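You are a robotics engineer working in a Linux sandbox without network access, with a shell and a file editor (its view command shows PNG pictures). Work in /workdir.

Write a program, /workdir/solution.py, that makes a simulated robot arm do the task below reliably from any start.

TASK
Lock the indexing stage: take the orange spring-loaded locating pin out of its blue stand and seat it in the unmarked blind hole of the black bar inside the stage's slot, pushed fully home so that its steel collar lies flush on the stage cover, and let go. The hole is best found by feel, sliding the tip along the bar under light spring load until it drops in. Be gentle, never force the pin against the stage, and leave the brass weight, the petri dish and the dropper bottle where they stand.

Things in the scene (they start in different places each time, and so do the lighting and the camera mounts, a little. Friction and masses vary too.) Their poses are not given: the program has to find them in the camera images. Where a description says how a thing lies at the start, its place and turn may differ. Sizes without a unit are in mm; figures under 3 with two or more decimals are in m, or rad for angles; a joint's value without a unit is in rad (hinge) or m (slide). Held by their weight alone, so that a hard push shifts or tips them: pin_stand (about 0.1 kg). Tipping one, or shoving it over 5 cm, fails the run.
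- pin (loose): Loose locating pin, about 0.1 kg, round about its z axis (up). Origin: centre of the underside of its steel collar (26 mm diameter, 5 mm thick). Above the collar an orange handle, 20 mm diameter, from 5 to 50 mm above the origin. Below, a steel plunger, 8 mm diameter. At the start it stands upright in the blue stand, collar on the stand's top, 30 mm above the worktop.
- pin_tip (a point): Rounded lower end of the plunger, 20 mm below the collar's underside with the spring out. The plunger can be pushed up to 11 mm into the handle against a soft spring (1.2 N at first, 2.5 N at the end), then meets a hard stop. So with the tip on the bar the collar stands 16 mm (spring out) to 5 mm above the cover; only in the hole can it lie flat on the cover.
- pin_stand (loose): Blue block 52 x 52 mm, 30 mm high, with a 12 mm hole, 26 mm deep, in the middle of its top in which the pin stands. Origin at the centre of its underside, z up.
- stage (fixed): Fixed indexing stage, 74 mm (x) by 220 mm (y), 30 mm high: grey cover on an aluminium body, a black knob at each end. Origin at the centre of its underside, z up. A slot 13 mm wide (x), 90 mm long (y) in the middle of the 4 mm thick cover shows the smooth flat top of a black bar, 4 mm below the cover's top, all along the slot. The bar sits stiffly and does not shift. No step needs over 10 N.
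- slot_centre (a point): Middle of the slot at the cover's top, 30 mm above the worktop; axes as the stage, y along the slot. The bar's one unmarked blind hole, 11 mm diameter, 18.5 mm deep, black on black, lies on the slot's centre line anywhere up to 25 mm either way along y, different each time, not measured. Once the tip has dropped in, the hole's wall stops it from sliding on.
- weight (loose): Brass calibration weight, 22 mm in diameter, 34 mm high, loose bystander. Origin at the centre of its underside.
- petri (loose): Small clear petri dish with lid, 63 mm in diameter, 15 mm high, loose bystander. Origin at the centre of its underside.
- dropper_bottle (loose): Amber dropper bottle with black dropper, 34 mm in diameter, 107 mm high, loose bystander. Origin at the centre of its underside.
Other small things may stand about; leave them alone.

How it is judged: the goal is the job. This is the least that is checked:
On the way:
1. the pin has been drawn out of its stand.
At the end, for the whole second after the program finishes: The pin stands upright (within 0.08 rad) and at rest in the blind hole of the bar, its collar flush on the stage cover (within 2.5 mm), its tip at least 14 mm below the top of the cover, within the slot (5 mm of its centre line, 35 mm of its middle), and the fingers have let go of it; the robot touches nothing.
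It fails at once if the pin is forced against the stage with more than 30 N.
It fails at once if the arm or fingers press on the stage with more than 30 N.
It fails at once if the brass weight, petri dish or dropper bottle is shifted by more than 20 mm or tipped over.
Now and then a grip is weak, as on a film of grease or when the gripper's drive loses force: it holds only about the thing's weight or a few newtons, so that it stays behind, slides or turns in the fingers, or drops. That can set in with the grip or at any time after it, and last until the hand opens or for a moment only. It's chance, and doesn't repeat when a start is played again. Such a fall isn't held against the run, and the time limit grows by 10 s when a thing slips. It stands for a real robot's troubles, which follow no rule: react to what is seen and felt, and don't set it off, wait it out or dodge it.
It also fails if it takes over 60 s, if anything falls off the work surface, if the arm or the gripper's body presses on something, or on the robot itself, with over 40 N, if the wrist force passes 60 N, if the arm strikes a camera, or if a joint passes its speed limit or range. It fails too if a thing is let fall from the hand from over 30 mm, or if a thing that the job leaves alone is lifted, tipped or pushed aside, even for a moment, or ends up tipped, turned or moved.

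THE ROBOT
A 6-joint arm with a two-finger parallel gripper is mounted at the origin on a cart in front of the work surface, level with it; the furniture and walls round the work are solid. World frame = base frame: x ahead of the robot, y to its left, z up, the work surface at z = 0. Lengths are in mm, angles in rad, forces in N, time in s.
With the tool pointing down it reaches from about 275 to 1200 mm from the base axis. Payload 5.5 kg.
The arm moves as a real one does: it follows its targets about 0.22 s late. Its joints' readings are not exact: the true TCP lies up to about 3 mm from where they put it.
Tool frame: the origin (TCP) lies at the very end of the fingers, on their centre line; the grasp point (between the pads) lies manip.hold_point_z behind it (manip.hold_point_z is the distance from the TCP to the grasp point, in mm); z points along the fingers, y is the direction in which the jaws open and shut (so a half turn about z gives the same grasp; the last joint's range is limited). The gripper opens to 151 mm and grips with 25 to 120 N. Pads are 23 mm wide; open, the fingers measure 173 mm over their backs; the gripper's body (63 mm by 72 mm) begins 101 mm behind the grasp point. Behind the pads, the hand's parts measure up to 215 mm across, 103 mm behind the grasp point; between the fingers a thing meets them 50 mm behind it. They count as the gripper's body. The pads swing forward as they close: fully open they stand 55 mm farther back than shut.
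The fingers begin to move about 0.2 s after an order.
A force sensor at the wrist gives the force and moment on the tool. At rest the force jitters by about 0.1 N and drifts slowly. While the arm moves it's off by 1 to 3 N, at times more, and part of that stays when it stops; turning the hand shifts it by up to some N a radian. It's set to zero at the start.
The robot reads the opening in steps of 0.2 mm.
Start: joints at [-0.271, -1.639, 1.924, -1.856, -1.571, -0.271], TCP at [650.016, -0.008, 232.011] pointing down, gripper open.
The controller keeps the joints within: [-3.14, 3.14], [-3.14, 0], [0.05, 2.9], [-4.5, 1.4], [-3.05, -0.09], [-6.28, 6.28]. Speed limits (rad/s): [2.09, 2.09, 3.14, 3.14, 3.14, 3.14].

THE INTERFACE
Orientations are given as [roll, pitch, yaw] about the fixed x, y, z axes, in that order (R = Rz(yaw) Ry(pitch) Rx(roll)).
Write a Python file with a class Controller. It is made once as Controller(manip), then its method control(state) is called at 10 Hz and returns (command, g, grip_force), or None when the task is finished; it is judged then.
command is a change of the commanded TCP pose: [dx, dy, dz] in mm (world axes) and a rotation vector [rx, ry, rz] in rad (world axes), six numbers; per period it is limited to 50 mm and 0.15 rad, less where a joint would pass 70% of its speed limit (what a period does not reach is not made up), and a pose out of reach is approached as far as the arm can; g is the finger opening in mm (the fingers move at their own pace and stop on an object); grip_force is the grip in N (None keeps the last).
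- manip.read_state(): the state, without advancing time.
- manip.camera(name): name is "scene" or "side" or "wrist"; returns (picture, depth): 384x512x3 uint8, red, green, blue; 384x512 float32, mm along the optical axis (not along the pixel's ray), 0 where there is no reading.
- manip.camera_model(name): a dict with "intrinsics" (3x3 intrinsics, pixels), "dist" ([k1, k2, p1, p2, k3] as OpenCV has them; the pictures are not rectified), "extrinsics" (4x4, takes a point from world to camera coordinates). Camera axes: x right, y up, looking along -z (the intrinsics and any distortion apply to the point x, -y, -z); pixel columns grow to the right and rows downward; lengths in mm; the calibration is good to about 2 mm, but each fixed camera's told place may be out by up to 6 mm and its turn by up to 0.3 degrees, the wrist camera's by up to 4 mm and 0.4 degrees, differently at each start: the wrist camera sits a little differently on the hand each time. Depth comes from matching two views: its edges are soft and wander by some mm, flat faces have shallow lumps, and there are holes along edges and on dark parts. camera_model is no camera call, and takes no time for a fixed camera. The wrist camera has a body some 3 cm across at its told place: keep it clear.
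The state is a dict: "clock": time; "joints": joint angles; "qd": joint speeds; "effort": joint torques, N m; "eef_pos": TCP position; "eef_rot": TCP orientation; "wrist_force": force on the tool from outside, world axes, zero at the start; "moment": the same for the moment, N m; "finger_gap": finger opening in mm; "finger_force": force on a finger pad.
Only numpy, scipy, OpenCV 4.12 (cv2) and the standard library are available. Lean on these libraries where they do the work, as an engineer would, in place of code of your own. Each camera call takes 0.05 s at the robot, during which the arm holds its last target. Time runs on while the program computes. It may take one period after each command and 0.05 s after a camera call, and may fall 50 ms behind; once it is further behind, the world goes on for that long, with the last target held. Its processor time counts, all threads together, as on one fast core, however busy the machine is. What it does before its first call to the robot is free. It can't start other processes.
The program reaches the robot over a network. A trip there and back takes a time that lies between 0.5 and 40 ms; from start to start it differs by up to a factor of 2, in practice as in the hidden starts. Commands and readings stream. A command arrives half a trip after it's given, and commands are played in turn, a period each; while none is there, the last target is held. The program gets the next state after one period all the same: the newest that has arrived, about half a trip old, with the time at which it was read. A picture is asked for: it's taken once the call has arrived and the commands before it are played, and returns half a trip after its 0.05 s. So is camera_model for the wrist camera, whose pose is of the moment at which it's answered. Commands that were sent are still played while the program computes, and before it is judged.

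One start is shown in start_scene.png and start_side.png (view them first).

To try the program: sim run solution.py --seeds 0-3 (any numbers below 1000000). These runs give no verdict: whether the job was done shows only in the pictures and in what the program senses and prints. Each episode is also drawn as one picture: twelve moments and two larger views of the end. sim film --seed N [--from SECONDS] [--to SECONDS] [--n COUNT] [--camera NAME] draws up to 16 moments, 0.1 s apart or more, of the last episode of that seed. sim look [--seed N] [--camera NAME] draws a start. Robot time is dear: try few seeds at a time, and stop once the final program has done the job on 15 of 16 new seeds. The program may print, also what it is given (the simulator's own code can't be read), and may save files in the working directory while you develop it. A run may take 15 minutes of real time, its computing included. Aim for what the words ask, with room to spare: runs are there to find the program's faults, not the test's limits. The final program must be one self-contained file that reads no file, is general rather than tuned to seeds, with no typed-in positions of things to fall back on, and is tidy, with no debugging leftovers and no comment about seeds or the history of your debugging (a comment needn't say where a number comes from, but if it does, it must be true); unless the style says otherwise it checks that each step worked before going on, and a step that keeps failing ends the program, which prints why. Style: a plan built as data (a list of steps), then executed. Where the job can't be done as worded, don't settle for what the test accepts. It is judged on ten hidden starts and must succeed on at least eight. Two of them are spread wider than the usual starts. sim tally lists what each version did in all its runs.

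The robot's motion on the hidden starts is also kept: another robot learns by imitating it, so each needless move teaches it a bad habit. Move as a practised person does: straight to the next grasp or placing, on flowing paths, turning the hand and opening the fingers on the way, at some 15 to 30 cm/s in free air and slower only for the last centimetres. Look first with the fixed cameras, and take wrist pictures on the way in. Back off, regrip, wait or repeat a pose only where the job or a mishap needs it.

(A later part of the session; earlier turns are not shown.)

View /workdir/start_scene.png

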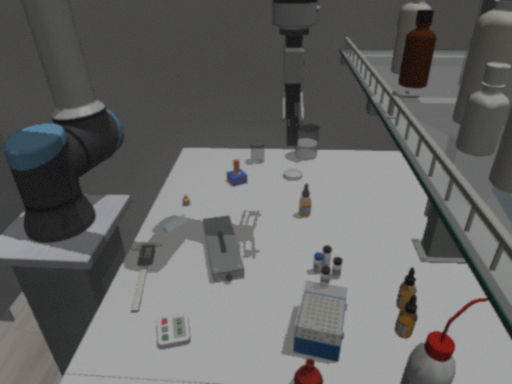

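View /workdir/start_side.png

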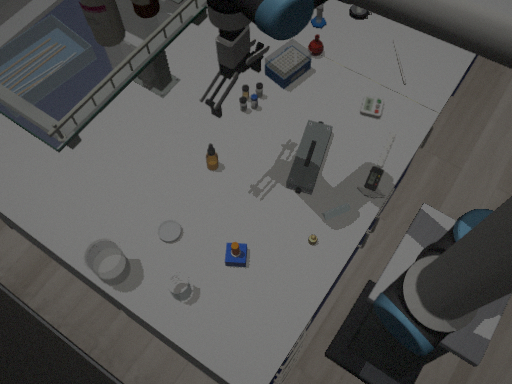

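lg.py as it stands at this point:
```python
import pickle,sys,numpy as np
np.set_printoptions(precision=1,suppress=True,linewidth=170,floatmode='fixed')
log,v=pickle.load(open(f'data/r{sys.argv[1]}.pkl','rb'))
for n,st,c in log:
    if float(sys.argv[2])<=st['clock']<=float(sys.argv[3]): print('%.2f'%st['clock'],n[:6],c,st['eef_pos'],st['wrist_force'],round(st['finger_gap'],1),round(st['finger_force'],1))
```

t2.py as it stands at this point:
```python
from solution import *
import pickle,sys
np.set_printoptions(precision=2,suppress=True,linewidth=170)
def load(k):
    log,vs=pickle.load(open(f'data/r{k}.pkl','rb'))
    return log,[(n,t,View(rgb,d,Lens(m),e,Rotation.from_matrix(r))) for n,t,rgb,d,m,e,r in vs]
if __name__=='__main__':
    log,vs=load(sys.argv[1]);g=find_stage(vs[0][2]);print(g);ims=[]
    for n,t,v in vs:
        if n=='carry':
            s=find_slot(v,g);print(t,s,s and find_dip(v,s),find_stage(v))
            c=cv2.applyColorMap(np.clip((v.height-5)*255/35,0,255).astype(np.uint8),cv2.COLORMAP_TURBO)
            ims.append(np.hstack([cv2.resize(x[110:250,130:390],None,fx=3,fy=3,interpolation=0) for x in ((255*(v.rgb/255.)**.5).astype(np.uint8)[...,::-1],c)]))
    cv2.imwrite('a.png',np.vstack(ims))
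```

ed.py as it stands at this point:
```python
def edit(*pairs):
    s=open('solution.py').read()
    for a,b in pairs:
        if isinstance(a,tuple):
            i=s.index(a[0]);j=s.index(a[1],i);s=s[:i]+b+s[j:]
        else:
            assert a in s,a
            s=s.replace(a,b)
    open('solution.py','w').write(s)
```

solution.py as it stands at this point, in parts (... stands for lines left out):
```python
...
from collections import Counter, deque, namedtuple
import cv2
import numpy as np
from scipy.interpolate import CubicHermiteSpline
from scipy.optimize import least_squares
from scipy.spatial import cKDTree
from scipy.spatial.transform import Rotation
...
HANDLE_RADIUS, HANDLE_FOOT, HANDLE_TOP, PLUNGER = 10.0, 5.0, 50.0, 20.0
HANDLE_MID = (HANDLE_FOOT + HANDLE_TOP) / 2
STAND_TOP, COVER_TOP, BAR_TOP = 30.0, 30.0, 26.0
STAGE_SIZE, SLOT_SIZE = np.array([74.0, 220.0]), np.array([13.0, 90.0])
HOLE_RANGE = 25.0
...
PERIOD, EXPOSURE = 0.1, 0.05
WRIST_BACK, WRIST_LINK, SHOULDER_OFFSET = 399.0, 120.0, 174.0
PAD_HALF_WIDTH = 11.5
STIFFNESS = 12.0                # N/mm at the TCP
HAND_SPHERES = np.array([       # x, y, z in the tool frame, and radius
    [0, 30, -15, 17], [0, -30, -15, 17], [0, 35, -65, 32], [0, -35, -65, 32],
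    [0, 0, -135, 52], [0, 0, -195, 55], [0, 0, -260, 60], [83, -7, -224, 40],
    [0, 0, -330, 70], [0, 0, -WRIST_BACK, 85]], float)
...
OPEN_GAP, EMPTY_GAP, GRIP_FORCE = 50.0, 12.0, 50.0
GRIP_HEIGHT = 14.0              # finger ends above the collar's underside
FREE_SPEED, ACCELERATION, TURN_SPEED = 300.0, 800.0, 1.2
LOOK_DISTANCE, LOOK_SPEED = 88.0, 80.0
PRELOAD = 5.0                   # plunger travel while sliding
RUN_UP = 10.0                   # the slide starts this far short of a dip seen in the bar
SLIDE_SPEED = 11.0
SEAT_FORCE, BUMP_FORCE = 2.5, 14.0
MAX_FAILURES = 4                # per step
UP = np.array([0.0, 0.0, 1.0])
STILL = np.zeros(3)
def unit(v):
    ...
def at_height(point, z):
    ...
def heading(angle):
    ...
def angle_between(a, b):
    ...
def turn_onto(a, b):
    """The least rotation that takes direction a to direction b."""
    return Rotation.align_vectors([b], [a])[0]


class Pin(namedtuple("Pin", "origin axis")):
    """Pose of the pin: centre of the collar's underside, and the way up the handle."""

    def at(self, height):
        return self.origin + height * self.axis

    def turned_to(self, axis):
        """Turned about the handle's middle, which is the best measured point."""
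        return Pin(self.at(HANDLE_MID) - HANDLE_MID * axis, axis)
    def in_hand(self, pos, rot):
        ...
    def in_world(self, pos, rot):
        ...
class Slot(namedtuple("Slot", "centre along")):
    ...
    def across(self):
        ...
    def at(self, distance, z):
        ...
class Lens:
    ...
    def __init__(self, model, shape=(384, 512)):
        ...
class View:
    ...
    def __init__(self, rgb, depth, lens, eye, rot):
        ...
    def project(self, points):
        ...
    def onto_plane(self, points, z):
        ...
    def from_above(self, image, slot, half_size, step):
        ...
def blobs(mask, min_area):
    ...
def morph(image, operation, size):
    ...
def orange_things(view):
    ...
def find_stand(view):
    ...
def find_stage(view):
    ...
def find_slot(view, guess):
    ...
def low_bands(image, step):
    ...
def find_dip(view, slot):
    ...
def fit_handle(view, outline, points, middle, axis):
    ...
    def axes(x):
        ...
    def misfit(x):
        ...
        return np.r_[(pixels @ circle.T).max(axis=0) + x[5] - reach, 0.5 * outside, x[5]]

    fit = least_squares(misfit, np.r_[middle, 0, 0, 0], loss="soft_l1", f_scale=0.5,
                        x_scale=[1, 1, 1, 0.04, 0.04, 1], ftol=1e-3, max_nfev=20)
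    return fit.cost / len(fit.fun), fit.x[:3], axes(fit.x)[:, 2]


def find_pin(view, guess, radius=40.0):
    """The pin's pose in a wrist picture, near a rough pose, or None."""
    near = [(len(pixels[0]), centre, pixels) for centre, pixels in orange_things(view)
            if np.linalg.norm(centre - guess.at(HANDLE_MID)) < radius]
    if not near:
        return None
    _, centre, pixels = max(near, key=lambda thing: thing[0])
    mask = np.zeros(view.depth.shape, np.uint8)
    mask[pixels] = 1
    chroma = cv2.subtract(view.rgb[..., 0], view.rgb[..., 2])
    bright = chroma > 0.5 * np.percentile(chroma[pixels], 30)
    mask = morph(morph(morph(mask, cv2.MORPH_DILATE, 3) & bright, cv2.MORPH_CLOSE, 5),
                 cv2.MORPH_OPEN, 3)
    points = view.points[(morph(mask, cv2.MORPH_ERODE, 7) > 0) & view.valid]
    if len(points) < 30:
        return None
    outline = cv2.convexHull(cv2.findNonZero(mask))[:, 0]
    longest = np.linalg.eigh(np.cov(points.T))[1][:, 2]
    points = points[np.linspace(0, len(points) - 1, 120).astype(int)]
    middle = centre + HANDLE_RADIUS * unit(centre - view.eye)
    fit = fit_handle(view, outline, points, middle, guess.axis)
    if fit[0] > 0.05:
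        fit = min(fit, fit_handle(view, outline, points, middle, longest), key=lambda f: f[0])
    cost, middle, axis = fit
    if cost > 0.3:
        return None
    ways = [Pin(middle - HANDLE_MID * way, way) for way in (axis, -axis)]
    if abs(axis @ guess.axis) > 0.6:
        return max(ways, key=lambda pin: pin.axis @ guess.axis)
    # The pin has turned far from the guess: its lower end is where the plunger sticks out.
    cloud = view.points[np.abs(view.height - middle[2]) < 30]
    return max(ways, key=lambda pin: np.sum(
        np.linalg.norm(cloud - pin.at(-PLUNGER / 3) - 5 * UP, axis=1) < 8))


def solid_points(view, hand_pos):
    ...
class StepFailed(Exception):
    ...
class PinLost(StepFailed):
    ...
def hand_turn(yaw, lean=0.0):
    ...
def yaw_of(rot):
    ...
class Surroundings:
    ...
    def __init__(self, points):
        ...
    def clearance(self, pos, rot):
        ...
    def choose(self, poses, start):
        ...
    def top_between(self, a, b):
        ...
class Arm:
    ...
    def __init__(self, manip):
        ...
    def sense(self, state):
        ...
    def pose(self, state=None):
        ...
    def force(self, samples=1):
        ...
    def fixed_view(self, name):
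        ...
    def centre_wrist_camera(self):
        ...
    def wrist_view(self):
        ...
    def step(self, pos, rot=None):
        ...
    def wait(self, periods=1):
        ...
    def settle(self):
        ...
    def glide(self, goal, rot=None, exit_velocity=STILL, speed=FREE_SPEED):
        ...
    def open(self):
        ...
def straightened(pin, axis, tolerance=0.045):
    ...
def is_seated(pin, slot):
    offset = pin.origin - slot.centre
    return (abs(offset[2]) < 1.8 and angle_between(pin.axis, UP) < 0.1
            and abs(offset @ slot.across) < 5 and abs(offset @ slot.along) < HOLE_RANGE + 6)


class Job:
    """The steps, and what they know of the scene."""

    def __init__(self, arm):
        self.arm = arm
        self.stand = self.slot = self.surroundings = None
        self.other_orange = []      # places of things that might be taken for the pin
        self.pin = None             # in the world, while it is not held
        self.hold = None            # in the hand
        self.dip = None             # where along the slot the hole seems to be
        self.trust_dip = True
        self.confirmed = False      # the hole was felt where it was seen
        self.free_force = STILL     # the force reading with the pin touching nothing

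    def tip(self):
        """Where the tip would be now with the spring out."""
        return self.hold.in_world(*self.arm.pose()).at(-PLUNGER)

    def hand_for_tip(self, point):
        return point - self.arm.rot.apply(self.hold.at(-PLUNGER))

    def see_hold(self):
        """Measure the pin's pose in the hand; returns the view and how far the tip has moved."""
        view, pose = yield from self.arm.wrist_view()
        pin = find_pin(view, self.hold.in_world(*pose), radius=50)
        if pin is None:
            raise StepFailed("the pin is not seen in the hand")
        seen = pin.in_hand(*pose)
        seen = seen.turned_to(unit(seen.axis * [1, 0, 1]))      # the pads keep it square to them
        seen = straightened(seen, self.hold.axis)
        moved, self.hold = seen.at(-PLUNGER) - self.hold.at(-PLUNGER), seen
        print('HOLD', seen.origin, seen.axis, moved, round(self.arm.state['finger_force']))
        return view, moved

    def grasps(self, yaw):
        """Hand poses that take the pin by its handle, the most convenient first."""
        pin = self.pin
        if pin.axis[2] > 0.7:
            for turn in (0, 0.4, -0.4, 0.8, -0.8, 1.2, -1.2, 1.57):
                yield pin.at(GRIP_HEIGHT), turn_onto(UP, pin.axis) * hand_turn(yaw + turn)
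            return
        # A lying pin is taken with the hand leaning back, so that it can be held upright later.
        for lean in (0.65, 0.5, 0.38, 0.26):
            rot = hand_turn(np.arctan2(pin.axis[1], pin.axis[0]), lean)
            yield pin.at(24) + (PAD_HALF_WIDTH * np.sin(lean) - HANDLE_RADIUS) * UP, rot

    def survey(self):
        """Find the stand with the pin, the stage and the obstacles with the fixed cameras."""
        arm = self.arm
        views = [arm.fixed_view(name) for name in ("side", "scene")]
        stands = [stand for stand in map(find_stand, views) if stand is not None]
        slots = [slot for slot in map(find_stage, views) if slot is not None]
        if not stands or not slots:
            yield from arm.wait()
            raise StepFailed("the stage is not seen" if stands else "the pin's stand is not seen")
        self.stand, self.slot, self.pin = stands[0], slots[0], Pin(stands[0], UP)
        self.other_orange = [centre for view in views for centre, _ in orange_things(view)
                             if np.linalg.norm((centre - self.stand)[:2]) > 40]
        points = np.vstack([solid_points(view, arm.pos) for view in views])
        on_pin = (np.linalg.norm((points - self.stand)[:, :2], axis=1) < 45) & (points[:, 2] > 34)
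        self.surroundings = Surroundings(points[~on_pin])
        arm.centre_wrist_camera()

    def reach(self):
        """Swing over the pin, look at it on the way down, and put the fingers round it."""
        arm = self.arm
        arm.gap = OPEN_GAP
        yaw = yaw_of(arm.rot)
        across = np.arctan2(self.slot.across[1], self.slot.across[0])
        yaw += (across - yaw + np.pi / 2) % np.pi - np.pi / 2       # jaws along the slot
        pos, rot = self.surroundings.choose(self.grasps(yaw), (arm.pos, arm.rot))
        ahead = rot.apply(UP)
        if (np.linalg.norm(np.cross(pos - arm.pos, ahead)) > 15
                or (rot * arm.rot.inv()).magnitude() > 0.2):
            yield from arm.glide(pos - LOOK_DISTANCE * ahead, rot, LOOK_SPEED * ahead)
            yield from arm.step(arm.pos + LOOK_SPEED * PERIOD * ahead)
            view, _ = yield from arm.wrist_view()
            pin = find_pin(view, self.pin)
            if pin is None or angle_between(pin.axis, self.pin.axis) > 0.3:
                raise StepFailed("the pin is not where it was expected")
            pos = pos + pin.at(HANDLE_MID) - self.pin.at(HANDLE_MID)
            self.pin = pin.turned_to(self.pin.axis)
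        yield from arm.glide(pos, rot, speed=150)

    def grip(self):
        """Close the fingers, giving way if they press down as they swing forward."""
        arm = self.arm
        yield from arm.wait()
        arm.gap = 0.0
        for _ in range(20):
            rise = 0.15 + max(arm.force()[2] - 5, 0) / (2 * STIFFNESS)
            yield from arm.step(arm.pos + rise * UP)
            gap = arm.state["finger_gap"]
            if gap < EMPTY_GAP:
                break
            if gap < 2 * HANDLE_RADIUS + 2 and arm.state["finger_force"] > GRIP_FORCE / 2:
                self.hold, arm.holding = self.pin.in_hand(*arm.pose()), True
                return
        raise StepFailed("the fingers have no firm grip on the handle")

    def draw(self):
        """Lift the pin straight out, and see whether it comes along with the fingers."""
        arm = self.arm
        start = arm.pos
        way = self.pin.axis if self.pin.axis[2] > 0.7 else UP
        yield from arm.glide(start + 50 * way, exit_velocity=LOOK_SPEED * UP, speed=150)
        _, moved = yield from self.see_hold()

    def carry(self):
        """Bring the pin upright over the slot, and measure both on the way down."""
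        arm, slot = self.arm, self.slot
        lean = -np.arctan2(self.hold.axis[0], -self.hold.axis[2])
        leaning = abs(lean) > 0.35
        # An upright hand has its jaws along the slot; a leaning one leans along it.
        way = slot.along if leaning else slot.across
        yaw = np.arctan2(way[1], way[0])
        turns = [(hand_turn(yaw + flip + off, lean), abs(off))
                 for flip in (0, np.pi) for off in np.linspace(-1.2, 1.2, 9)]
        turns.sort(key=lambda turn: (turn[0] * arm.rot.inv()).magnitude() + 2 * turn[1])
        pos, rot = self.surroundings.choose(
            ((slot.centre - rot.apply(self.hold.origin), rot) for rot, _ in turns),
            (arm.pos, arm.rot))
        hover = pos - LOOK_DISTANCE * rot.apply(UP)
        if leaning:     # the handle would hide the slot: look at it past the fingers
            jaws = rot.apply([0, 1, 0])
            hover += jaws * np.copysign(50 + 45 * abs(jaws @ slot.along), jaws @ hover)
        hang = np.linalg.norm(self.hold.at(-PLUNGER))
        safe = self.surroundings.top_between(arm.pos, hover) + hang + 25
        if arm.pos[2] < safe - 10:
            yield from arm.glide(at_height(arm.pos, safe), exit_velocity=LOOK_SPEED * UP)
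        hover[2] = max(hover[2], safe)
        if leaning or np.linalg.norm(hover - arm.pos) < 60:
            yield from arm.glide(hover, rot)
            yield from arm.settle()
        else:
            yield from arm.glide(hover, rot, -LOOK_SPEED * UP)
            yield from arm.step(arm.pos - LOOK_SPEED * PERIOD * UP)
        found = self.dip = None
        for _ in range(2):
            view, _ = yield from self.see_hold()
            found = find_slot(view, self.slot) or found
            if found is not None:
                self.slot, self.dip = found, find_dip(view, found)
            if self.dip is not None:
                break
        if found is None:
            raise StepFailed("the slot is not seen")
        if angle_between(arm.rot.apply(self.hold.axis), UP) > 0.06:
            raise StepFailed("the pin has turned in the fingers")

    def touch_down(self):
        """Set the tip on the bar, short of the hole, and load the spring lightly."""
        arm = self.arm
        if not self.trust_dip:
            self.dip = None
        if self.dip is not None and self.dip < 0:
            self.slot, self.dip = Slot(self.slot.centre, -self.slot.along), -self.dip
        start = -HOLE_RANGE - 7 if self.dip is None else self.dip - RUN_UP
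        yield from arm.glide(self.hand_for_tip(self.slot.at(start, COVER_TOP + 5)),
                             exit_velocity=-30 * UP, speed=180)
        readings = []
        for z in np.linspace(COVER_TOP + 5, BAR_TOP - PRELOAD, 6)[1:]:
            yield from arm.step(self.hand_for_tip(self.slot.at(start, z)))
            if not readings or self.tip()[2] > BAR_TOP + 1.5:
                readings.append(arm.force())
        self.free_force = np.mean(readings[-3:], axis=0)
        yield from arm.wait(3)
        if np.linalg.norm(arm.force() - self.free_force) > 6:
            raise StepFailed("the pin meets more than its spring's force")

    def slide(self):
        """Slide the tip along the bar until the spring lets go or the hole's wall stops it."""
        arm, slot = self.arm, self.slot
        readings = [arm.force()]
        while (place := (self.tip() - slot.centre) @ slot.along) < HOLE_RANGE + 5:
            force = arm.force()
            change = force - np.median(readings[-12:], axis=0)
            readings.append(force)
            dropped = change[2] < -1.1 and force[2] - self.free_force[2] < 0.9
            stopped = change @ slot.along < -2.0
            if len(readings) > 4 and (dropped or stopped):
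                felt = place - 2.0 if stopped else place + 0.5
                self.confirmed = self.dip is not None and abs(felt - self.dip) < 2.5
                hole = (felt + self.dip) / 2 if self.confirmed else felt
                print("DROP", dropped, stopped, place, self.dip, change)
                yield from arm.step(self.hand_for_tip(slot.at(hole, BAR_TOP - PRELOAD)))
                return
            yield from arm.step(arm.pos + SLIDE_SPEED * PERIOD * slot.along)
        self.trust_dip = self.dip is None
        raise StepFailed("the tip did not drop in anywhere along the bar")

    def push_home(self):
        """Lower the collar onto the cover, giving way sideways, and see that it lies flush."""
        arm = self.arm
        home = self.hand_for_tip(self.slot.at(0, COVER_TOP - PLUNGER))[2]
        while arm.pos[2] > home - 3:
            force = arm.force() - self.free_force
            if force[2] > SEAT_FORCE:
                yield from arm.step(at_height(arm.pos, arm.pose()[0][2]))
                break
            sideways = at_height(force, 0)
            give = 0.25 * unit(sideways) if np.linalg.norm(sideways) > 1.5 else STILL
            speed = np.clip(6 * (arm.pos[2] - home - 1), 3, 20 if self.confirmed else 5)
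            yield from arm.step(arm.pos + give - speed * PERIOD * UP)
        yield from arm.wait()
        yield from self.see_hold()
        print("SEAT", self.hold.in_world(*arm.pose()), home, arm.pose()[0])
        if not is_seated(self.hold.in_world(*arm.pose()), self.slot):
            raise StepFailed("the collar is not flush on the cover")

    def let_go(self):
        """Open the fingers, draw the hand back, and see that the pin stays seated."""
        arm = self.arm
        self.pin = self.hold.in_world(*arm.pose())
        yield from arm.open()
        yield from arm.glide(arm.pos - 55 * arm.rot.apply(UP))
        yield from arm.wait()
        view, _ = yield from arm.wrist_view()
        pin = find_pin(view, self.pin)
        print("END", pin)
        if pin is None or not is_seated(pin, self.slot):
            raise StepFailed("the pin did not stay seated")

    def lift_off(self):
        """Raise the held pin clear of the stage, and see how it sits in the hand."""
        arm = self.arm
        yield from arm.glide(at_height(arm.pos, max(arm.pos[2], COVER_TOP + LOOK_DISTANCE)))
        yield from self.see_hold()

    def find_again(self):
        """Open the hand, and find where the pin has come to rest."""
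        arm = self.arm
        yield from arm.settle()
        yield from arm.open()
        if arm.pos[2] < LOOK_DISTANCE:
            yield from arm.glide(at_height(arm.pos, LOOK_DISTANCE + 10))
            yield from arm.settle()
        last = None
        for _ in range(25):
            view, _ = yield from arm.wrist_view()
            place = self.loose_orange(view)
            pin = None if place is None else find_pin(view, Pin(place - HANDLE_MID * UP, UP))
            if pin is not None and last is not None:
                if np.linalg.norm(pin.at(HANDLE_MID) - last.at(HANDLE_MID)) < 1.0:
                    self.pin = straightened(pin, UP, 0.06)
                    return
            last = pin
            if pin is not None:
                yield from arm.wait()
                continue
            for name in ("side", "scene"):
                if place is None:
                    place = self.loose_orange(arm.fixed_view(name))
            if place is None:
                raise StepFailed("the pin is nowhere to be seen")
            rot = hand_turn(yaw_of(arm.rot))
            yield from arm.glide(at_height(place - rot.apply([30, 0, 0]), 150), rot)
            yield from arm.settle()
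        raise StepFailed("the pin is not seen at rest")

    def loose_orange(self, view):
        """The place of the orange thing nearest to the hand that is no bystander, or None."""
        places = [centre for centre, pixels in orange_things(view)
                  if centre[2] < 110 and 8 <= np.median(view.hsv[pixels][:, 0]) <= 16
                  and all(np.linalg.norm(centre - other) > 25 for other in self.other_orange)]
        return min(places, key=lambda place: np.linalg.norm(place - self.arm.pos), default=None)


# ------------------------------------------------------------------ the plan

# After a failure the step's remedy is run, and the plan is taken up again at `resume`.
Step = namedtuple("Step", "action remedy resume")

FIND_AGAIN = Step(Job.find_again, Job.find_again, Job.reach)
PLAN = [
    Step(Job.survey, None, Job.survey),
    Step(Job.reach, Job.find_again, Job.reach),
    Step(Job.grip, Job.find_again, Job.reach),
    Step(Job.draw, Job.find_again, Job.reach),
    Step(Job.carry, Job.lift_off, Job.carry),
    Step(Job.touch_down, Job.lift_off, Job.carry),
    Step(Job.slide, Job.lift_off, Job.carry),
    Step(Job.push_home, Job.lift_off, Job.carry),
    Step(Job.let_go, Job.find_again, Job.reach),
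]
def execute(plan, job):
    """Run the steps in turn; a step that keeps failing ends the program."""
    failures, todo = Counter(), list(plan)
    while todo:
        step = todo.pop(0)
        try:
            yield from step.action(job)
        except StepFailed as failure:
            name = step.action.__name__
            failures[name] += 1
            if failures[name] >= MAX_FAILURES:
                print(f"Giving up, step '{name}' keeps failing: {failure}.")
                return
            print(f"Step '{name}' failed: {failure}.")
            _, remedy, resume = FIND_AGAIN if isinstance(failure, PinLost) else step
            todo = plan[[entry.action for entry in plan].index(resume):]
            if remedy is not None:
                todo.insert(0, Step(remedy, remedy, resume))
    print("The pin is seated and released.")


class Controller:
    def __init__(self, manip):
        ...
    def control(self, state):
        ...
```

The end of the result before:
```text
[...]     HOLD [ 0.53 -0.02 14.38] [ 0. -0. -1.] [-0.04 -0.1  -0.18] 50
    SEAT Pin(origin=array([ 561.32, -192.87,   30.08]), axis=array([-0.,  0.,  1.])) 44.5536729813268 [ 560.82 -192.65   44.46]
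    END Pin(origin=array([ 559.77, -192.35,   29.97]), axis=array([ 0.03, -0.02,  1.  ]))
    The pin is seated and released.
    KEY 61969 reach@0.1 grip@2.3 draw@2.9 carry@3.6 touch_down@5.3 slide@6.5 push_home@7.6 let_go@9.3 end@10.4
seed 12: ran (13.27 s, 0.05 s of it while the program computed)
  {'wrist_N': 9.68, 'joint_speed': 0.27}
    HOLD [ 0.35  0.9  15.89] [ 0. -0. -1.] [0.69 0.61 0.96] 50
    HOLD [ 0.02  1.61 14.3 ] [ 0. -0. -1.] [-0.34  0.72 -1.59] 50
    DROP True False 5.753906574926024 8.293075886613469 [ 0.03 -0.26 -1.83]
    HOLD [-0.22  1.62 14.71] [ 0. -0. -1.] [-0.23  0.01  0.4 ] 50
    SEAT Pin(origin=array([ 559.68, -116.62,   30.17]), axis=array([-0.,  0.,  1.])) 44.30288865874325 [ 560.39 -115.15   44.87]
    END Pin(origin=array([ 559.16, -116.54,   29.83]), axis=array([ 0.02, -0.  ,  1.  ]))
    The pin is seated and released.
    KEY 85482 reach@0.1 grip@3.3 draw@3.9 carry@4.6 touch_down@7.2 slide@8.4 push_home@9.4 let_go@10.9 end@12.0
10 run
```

```bash
cd /workdir; python3 lg.py 60310 2.4 4; python3 lg.py 60310 8.8 9.7; cat > t3.py <<'E'
from t2 import *
import solution
f=solution.fit_handle
def ff(*a):
    r=f(*a);print('   fit',r);return r
solution.fit_handle=ff
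log,vs=load(60310);st=find_stand(vs[0][2]);print(st);ims=[]
for n,t,v in vs[2:4]:
    print(n,find_pin(v,Pin(st,UP),70));ims.append(cv2.resize(v.rgb[120:280,180:340,::-1],None,fx=4,fy=4,interpolation=0))
cv2.imwrite('a.png',np.hstack(ims))
E
python3 t3.py; cp $(ls -t pics/*_12.png|head -1) b.png
```

View /workdir/a.png

View /workdir/b.png

```text
2.40 reach [474.7 178.7  47.6] [478.8 181.3  82.7] [0.9 0.4 0.7] 49.9 0.0
2.50 reach [474.3 178.4  44.6] [477.5 180.4  70.4] [ 0.2 -0.3  0.0] 49.9 0.0
2.60 grip [474.3 178.4  44.6] [476.2 179.6  59.7] [-0.2  0.2 -0.9] 49.9 0.0
2.70 grip [474.3 178.4  44.8] [475.2 179.0  52.2] [-0.2  0.1 -0.4] 49.9 0.0
2.80 grip [474.3 178.4  44.9] [474.6 178.7  48.0] [ 0.2 -0.1 -0.2] 49.9 0.0
2.90 grip [474.3 178.4  45.1] [474.4 178.5  46.1] [ 0.3  0.5 -0.0] 49.9 0.0
3.00 grip [474.3 178.4  45.2] [474.4 178.4  45.4] [ 0.0  0.1 -0.3] 37.1 0.0
3.10 grip [474.3 178.4  45.4] [474.3 178.4  45.2] [-0.9  0.5  2.3] 21.1 1.5
3.20 draw [474.3 178.4  49.4] [474.8 178.4  45.6] [-0.0 -0.1  4.7] 17.3 49.7
3.30 draw [474.3 178.4  59.3] [474.7 178.4  45.7] [0.8 0.2 0.1] 17.3 49.7
3.40 draw [474.3 178.4  72.1] [474.2 178.4  46.8] [-0.0 -0.3 -2.2] 17.3 49.7
3.50 draw [474.3 178.4  85.1] [474.0 178.4  51.3] [-0.4 -0.1 -1.9] 17.3 49.8
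3.60 draw [474.3 178.4  95.4] [474.2 178.4  59.6] [-0.2  0.0 -1.7] 17.3 49.8
3.70 draw [474.3 178.4 105.7] [474.4 178.4  70.4] [-0.3 -1.0 -1.6] 17.3 49.8
3.87 carry [475.5 175.1 115.5] [474.6 178.4  87.1] [ 0.0 -0.4 -0.7] 17.3 49.8
3.97 carry [478.7 165.7 124.4] [474.4 178.3  95.1] [-0.1  0.2 -2.1] 17.3 49.8
8.83 push_h [ 567.4 -112.1   45.1] [ 567.3 -112.0   46.3] [-0.1 -0.0 -1.4] 17.3 50.3
8.93 push_h [ 567.4 -112.1   44.8] [ 567.3 -112.0   45.8] [ 0.1  0.1 -1.3] 17.3 50.3
9.03 push_h [ 567.4 -112.1   44.5] [ 567.3 -112.1   45.4] [-0.0  0.0 -1.6] 17.3 50.3
9.13 push_h [ 567.4 -112.1   45.3] [ 567.4 -112.1   45.3] [-1.1  0.2  3.7] 17.3 50.9
9.23 push_h [ 567.4 -112.1   45.3] [ 567.7 -112.3   45.2] [-1.4  0.6  6.7] 17.3 51.3
9.33 push_h [ 567.4 -112.1   45.3] [ 567.7 -112.3   45.3] [-0.4  0.1  3.2] 17.3 51.0
9.49 let_go [ 567.4 -112.1   45.3] [ 567.6 -112.2   45.3] [ 0.3 -0.1  0.6] 17.3 50.6
9.59 let_go [ 567.4 -112.1   45.3] [ 567.5 -112.2   45.3] [ 0.3 -0.2  0.5] 17.3 50.5
9.69 let_go [ 567.4 -112.1   45.3] [ 567.5 -112.1   45.3] [ 0.3 -0.3  0.3] 17.3 50.5
[480.8  183.16  30.  ]
   fit (np.float64(0.09622990011973817), array([474.33, 178.39,  58.13]), array([0.24, 0.09, 0.97]))
   fit (np.float64(0.35693307268418506), array([478.4 , 180.56,  70.3 ]), array([-0.63,  0.77,  0.  ]))
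reach Pin(origin=array([467.65, 175.86,  31.58]), axis=array([0.24, 0.09, 0.97]))
   fit (np.float64(0.03794094315003779), array([479.35, 178.77,  83.43]), array([0.02, 0.02, 1.  ]))
draw Pin(origin=array([478.68, 178.32,  55.94]), axis=array([0.02, 0.02, 1.  ]))
```

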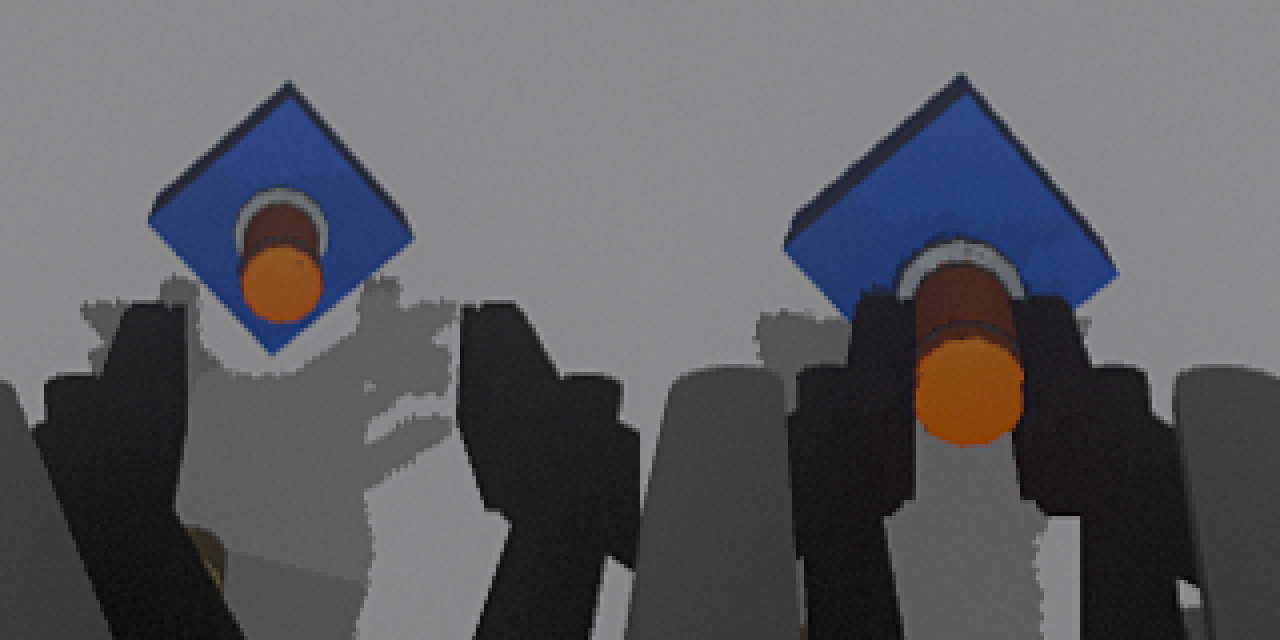

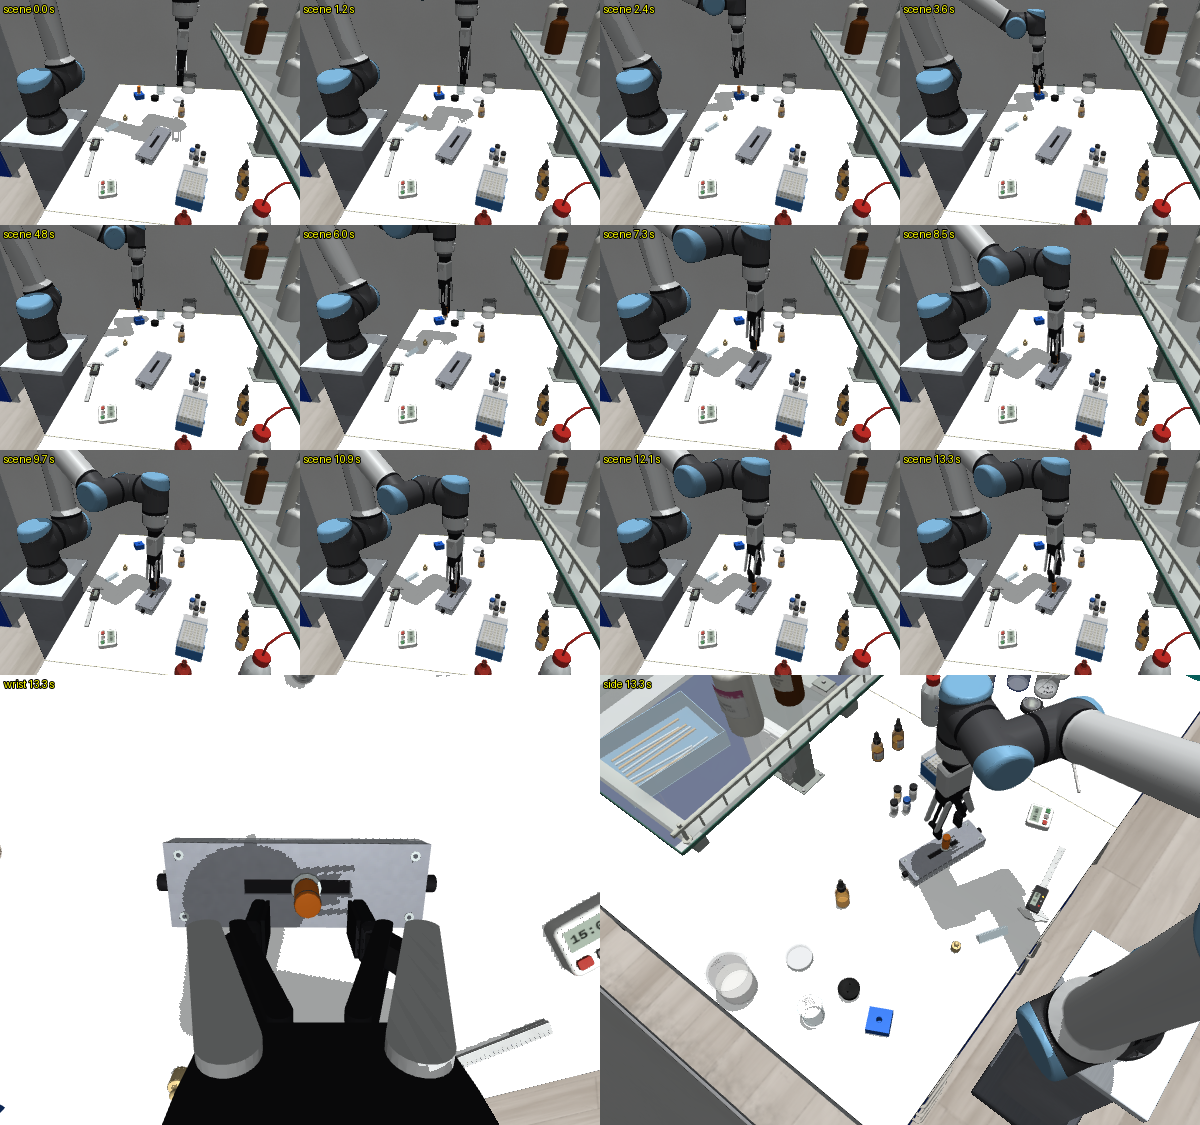

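```bash
cd /workdir; python3 - <<'E'
from ed import edit
edit((("    mask = np.zeros(view.depth.shape","    points = view.points[(morph(mask, cv2.MORPH_ERODE"),"    mask = whole_handle(view, pixels)\n"),
("def find_pin(",'''def whole_handle(view, pixels):
    """Mask of the handle with its dull, shaded parts, grown from some clearly orange pixels."""
    red = view.rgb[..., 0]
    excess = cv2.subtract(red, np.maximum(view.rgb[..., 1], view.rgb[..., 2]))
    reddish = (excess > red // 5 + 4) & (excess > morph(excess, cv2.MORPH_DILATE, 3) // 2)
    reddish = morph(morph(np.uint8(reddish), cv2.MORPH_OPEN, 3), cv2.MORPH_CLOSE, 9)
    labels = cv2.connectedComponents(reddish)[1]
    return reddish & (labels == np.bincount(labels[pixels]).argmax())


def find_pin('''),
(("    def see_hold","    def grasps"),'''    def see_hold(self):
        """Measure the pin's pose in the hand; returns the view, and whether it has slipped."""
        view, pose = yield from self.arm.wrist_view()
        pin = find_pin(view, self.hold.in_world(*pose), radius=50)
        if pin is None:
            raise StepFailed("the pin is not seen in the hand")
        seen = pin.in_hand(*pose)
        seen = seen.turned_to(unit(seen.axis * [1, 0, 1]))      # the pads keep it square to them
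        seen = straightened(seen, self.hold.axis)
        slipped = np.linalg.norm(seen.origin - self.hold.origin) > 4
        print('HOLD', seen.origin, seen.axis, slipped, round(self.arm.state['finger_force']))
        self.hold = seen
        return view, slipped

    def rise(self):
        """Bring a low hand straight up, ready to travel."""
        if self.arm.pos[2] < LOOK_DISTANCE:
            yield from self.arm.glide(at_height(self.arm.pos, LOOK_DISTANCE + 15),
                                      exit_velocity=LOOK_SPEED * UP)

'''),
("""            yield from arm.glide(pos - LOOK_DISTANCE * ahead, rot, LOOK_SPEED * ahead)
""","""            yield from self.rise()
            safe = self.surroundings.top_between(arm.pos, pos) + 20
            distance = max(LOOK_DISTANCE, (max(safe, 110) - pos[2]) / -ahead[2])
            yield from arm.glide(pos - distance * ahead, rot, LOOK_SPEED * ahead)
"""),
("""        for _ in range(20):
            rise =""","""        for _ in range(10):
            rise ="""),
(("    def draw","    def carry"),'''    def draw(self):
        """Lift the pin straight out, and see whether it comes along with the fingers."""
        arm = self.arm
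        way = self.pin.axis if self.pin.standing else UP
        yield from arm.glide(arm.pos + 50 * way, exit_velocity=LOOK_SPEED * UP, speed=150)
        _, slipped = yield from self.see_hold()
        weak = slipped or arm.state["finger_force"] < GRIP_FORCE / 2
        if weak and self.pin.standing and np.linalg.norm(self.pin.origin - self.stand) < 25:
            raise StepFailed("the grip does not hold")

'''),
("        if pin.axis[2] > 0.7:","        if pin.standing:"),
("    def at(self, height):",'''    @property
    def standing(self):
        return self.axis[2] > 0.7

    def at(self, height):'''),
(("        readings = []\n","    def slide"),'''        _, slipped = yield from self.see_hold()
        if slipped:
            raise StepFailed("the pin is sliding in the fingers")
        readings = [arm.force()]
        loaded = self.hand_for_tip(self.slot.at(start, BAR_TOP - PRELOAD))[2]
        for z in np.r_[np.linspace(arm.pos[2], loaded, 5)[1:], [loaded] * 3]:
            yield from arm.step(at_height(arm.pos, z))
            if self.tip()[2] > BAR_TOP + 2:
                readings.append(arm.force())
            self.free_force = np.mean(readings[-3:], axis=0)
            if np.linalg.norm(arm.force() - self.free_force) > 5:
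                yield from arm.step(arm.pose()[0] + UP)
                raise StepFailed("the pin meets more than its spring's force")

'''),
("force[2] - self.free_force[2] < 0.9","force[2] - self.free_force[2] < 1.2"),
("place + 0.5","place + 1.0"),
("abs(felt - self.dip) < 2.5","abs(felt - self.dip) < 3.5"),
("(felt + self.dip) / 2 if","(felt + 3 * self.dip) / 4 if"),
("""        home = self.hand_for_tip(""","""        yield from self.see_hold()
        home = self.hand_for_tip("""),
("6 * (arm.pos[2] - home - 1), 3, 20 if","6 * (arm.pos[2] - home - 0.5), 2.5, 18 if"),
(("        print(\"SEAT\"","            raise StepFailed(\"the collar"),'''        self.pin = self.hold.in_world(*arm.pose())
        print("SEAT", self.pin, home, arm.pose()[0])
        if not is_seated(self.pin, self.slot):
'''),
("""        self.pin = self.hold.in_world(*arm.pose())
        yield from arm.open()
""","""        yield from arm.open()
"""),
("""did not stay seated")
""",'''did not stay seated")
        self.done = True

    def put_back(self):
        """Stand a badly held pin in its stand again, and let go for a fresh grip."""
        arm = self.arm
        yield from arm.settle()
        yield from self.see_hold()
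        rot = turn_onto(arm.rot.apply(self.hold.axis), self.pin.axis) * arm.rot
        goal = self.pin.at(3) - rot.apply(self.hold.origin)
        if np.linalg.norm((goal - arm.pos)[:2]) > 2:
            yield from arm.glide(at_height(goal, arm.pos[2]), rot)
        yield from arm.glide(goal, rot, speed=50)
        yield from self.find_again()
'''),
("""        if arm.pos[2] < LOOK_DISTANCE:
            yield from arm.glide(at_height(arm.pos, LOOK_DISTANCE + 10))
            yield from arm.settle()
""",""),
("""0.06)
                    return
""","""0.06)
                    if is_seated(pin, self.slot):
                        yield from self.let_go()
                    return
"""),
("""            rot = hand_turn(yaw_of(arm.rot))
""","""            rot = hand_turn(yaw_of(arm.rot))
            yield from self.rise()
"""),
("        self.trust_dip = True\n","        self.trust_dip, self.done = True, False\n"),
("Step(Job.draw, Job.find_again","Step(Job.draw, Job.put_back"),
("    while todo:\n","    while not job.done:\n"),
)
E
cat > t4.py <<'E'
from t2 import *
import solution,glob
f=solution.fit_handle;cs=[]
def ff(*a):
    r=f(*a);cs.append(r[0]);return r
solution.fit_handle=ff
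for fn in glob.glob('data/r*.pkl'):
    log,vs=load(fn[6:-4]);o=[]
    for n,t,v in vs[2:]:
        st=min(log,key=lambda l:abs(l[1]['clock']-t+.15))[1];cs.clear()
        p=st['eef_pos'];g=Pin(at_height(p,30) if n in('reach','let_go') else p-14*UP,UP)
        q=find_pin(v,g);o.append('%s %s %.2f'%(n[:2],q.axis[:2],min(cs)))
    print(fn,*o[:5])
E
python3 t4.py
cat > inj.sh <<'E'
# usage: inj.sh seeds step from to gap
sed "s/#INJECT/if r is not None and name=='$2' and $3<=s.n<=$4 and sum(m.startswith('$2') for m in s.marks)==1: r=(r[0],$5,r[2])/" wrap.py | cat solution.py - > fault.py
sim run fault.py --seeds $1 | grep -v "printed:" | sed 's/peaks (.*limit): //'
E
sh inj.sh 9 draw 1 6 21; sh inj.sh 0-2 carry 5 8 24
```

```text
data/r125.pkl re [-0.01 -0.01] 0.04 dr [0.01 0.01] 0.05 ca [0.   0.01] 0.04 pu [0.   0.01] 0.04 le [0.03 0.02] 0.03
data/r66431.pkl re [0.02 0.01] 0.04 dr [0.02 0.01] 0.04 ca [0.01 0.01] 0.04 pu [0.01 0.01] 0.04 le [0.04 0.01] 0.04
data/r7946.pkl re [0.02 0.  ] 0.04 dr [0.02 0.01] 0.04 ca [0.01 0.  ] 0.04 pu [0.01 0.01] 0.04 le [0.03 0.01] 0.05
data/r89057.pkl re [ 0.03 -0.  ] 0.04 dr [0.01 0.  ] 0.04 ca [0.02 0.  ] 0.04 pu [0.03 0.  ] 0.03 le [ 0.03 -0.  ] 0.04
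data/r54349.pkl re [ 0.02 -0.01] 0.04 dr [ 0.02 -0.  ] 0.04 ca [0.02 0.01] 0.04 pu [0.02 0.  ] 0.05 le [ 0.04 -0.01] 0.04
data/r90975.pkl re [ 0.04 -0.02] 0.03 dr [ 0.03 -0.  ] 0.04 ca [0.03 0.  ] 0.03 pu [0.02 0.  ] 0.04 le [0.03 0.  ] 0.04
data/r95239.pkl re [ 0.01 -0.  ] 0.04 dr [0. 0.] 0.03 ca [0.01 0.01] 0.04 pu [0.01 0.01] 0.04 le [ 0.03 -0.  ] 0.04
data/r86767.pkl re [0.01 0.  ] 0.05 dr [0.01 0.  ] 0.04 ca [0.02 0.  ] 0.03 pu [ 0.03 -0.  ] 0.04 le [ 0.04 -0.  ] 0.04
data/r31390.pkl re [ 0.02 -0.01] 0.04 dr [ 0.02 -0.  ] 0.04 ca [ 0.02 -0.  ] 0.04 pu [ 0.02 -0.  ] 0.04 le [ 0.03 -0.  ] 0.03
data/r61969.pkl re [ 0.05 -0.02] 0.04 dr [ 0.02 -0.  ] 0.04 ca [ 0.02 -0.  ] 0.03 pu [0.02 0.  ] 0.04 le [ 0.03 -0.01] 0.03
data/r85482.pkl re [ 0.02 -0.  ] 0.04 dr [0.02 0.  ] 0.04 ca [0.02 0.01] 0.04 pu [0.01 0.01] 0.05 le [0.03 0.  ] 0.04
data/r60310.pkl re [0.03 0.01] 0.04 dr [0.02 0.02] 0.04 ca [0.01 0.01] 0.04 pu [0.   0.01] 0.04 le [0.03 0.02] 0.03
data/r76356.pkl re [ 0.03 -0.  ] 0.04 dr [0.03 0.  ] 0.04 ca [0.03 0.01] 0.05 pu [0.02 0.01] 0.04 le [0.02 0.  ] 0.04
seed 9: ran (15.58 s, 0.05 s of it while the program computed)
  {'wrist_N': 9.74, 'joint_speed': 0.23}
    HOLD [-0.55  1.42 41.49] [ 0.  0. -1.] True 0
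    Step 'draw' failed: the grip does not hold.
    Step 'put_back' failed: the pin slipped out of the fingers.
    HOLD [-0.12  1.   14.92] [ 0.  0. -1.] False 50
    HOLD [-0.54  1.03 14.1 ] [ 0.  0. -1.] False 50
    HOLD [-0.57  1.11 13.51] [ 0.  0. -1.] False 50
    DROP True False 9.105679977372152 10.006217324629839 [ 0.46  1.84 -1.47]
    HOLD [-0.68  1.11 14.44] [ 0.  0. -1.] False 50
    HOLD [-0.58  1.11 14.46] [ 0.  0. -1.] False 51
    SEAT Pin(origin=array([ 572.85, -112.5 ,   30.08]), axis=array([-0., -0.,  1.])) 44.43769103799598 [ 573.07 -111.28   44.54]
    END Pin(origin=array([ 571.56, -113.3 ,   30.01]), axis=array([0.04, 0.02, 1.  ]))
    The pin is seated and released.
    KEY 60310 reach@0.1 grip@2.6 draw@3.2 put_back@3.9 find_again@4.2 reach@5.2 grip@5.9 draw@6.5 carry@7.2 touch_down@9.0 slide@10.3 push_home@11.5 let_go@13.2 end@14.3
seed 9 drawn, picture: /workdir/pics/film_26_9.png
1 run
seed 0: ran (24.67 s, 0.05 s of it while the program computed)
  {'wrist_N': 9.46, 'joint_speed': 0.27}
    HOLD [ 0.52  1.03 15.97] [ 0. -0. -1.] False 50
    Step 'carry' failed: the pin slipped out of the fingers.
    HOLD [-20.91   0.04  13.45] [ 0.82 -0.   -0.58] False 51
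    HOLD [-20.7    0.9    8.94] [ 0.82 -0.   -0.58] True 51
    HOLD [-20.61   0.87   9.01] [ 0.82 -0.   -0.58] False 51
    DROP False True 19.433440714996944 21.22510783048858 [ 0.67 -2.62 -0.46]
    HOLD [-20.62   0.87   9.21] [ 0.82 -0.   -0.58] False 51
    HOLD [-20.51   0.93   8.97] [ 0.82 -0.   -0.58] False 51
    SEAT Pin(origin=array([571.01, -58.52,  30.74]), axis=array([-0.,  0.,  1.])) 52.15230360572608 [570.9  -63.14  52.66]
    END Pin(origin=array([570.39, -58.09,  30.43]), axis=array([0.01, 0.05, 1.  ]))
    The pin is seated and released.
    KEY 54349 reach@0.1 grip@3.1 draw@3.7 carry@4.4 find_again@5.5 reach@8.5 grip@11.2 draw@11.8 carry@12.4 touch_down@16.3 slide@18.0 push_home@19.4 let_go@22.3 end@23.4
seed 1: ran (30.62 s, 0.05 s of it while the program computed)
  {'wrist_N': 14.32, 'joint_speed': 0.34}
    HOLD [-0.35  1.12 14.86] [ 0.  0. -1.] False 50
    Step 'carry' failed: the pin slipped out of the fingers.
    HOLD [-23.07  -0.49   8.31] [ 0.9  -0.   -0.43] False 51
    HOLD [-21.11   0.6    4.86] [ 0.9  -0.   -0.43] True 51
    HOLD [-20.63   0.61   4.87] [ 0.9  -0.   -0.43] False 51
    DROP False True 10.107476335786117 5.870954479975143 [ 0.56  2.51 -0.45]
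    HOLD [-20.01   0.4    4.97] [ 0.9  -0.   -0.43] False 51
    HOLD [-18.22   0.45   7.98] [ 0.85 -0.   -0.53] False 51
    SEAT Pin(origin=array([428.33, -10.8 ,  40.18]), axis=array([-0.05,  0.1 ,  0.99])) 50.19974175058989 [429.03 -11.17  60.05]
    Step 'push_home' failed: the collar is not flush on the cover.
    HOLD [-18.47   0.47   7.79] [ 0.85 -0.   -0.53] False 53
    HOLD [-19.21   0.48   7.76] [ 0.85 -0.   -0.53] False 53
    HOLD [-18.74   0.47   7.45] [ 0.85 -0.   -0.53] False 53
    DROP False True 12.703203514533655 4.624768339895084 [0.23 2.56 0.31]
    HOLD [-20.59   0.6    5.49] [ 0.89 -0.   -0.46] False 53
    HOLD [-19.26   0.54   6.72] [ 0.87 -0.   -0.5 ] False 53
    SEAT Pin(origin=array([429.66, -14.45,  31.48]), axis=array([ 0.01, -0.03,  1.  ])) 50.285590080003054 [432.08 -18.32  51.37]
    END Pin(origin=array([428.63, -13.54,  30.66]), axis=array([-0.01,  0.03,  1.  ]))
    The pin is seated and released.
    KEY 125 reach@0.1 grip@3.5 draw@4.1 carry@4.7 find_again@5.8 reach@7.4 grip@11.1 draw@11.7 carry@12.4 touch_down@16.3 slide@17.9 push_home@19.2 lift_off@20.0 carry@20.8 touch_down@22.2 slide@23.8 push_home@25.5 let_go@28.3 end@29.3
seed 2: ran (51.94 s, 0.05 s of it while the program computed)
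  {'wrist_N': 8.74, 'joint_speed': 0.4}
    Step 'draw' failed: the pin slipped out of the fingers.
    HOLD [-0.42 -0.18 15.32] [ 0. -0. -1.] False 50
    Step 'carry' failed: the pin slipped out of the fingers.
    HOLD [-20.59  -0.26  17.1 ] [ 0.72 -0.   -0.69] False 50
    HOLD [-21.36   1.98  15.7 ] [ 0.72 -0.   -0.69] False 50
    HOLD [-21.38   1.66  15.34] [ 0.72 -0.   -0.69] False 50
    Step 'slide' failed: the tip did not drop in anywhere along the bar.
    HOLD [-20.18   1.96  16.82] [ 0.68 -0.   -0.73] False 50
    HOLD [-20.33   1.75  16.99] [ 0.68 -0.   -0.73] False 50
    HOLD [-20.65   1.7   16.78] [ 0.68 -0.   -0.73] False 50
    Step 'slide' failed: the tip did not drop in anywhere along the bar.
    HOLD [-20.31   1.89  16.4 ] [ 0.68 -0.   -0.73] False 50
    HOLD [-20.14   1.63  16.38] [ 0.68 -0.   -0.73] False 50
    HOLD [-21.49   1.74  15.3 ] [ 0.72 -0.   -0.69] False 50
    Step 'slide' failed: the tip did not drop in anywhere along the bar.
    HOLD [-20.24   1.84  17.71] [ 0.67 -0.   -0.74] False 50
    HOLD [-19.98   1.6   17.23] [ 0.67 -0.   -0.74] False 50
    HOLD [-19.95   1.67  17.06] [ 0.67 -0.   -0.74] False 50
    Giving up, step 'slide' keeps failing: the tip did not drop in anywhere along the bar.
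    KEY 95239 reach@0.1 grip@3.1 draw@3.7 find_again@4.4 reach@5.7 grip@6.4 draw@7.0 carry@7.7 find_again@8.9 reach@10.7 grip@15.0 draw@15.6 carry@16.3 touch_down@19.9 slide@21.4 lift_off@24.8 carry@25.5 touch_down@26.9 slide@28.3 lift_off@34.1 carry@34.8 touch_down@36.2 slide@37.7 lift_off@41.4 carry@42.1 touch_down@43.5 slide@44.9 end@50.6
seed 0 drawn, picture: /workdir/pics/film_29_0.png
seed 1 drawn, picture: /workdir/pics/film_29_1.png
seed 2 drawn, picture: /workdir/pics/film_29_2.png
3 run
```

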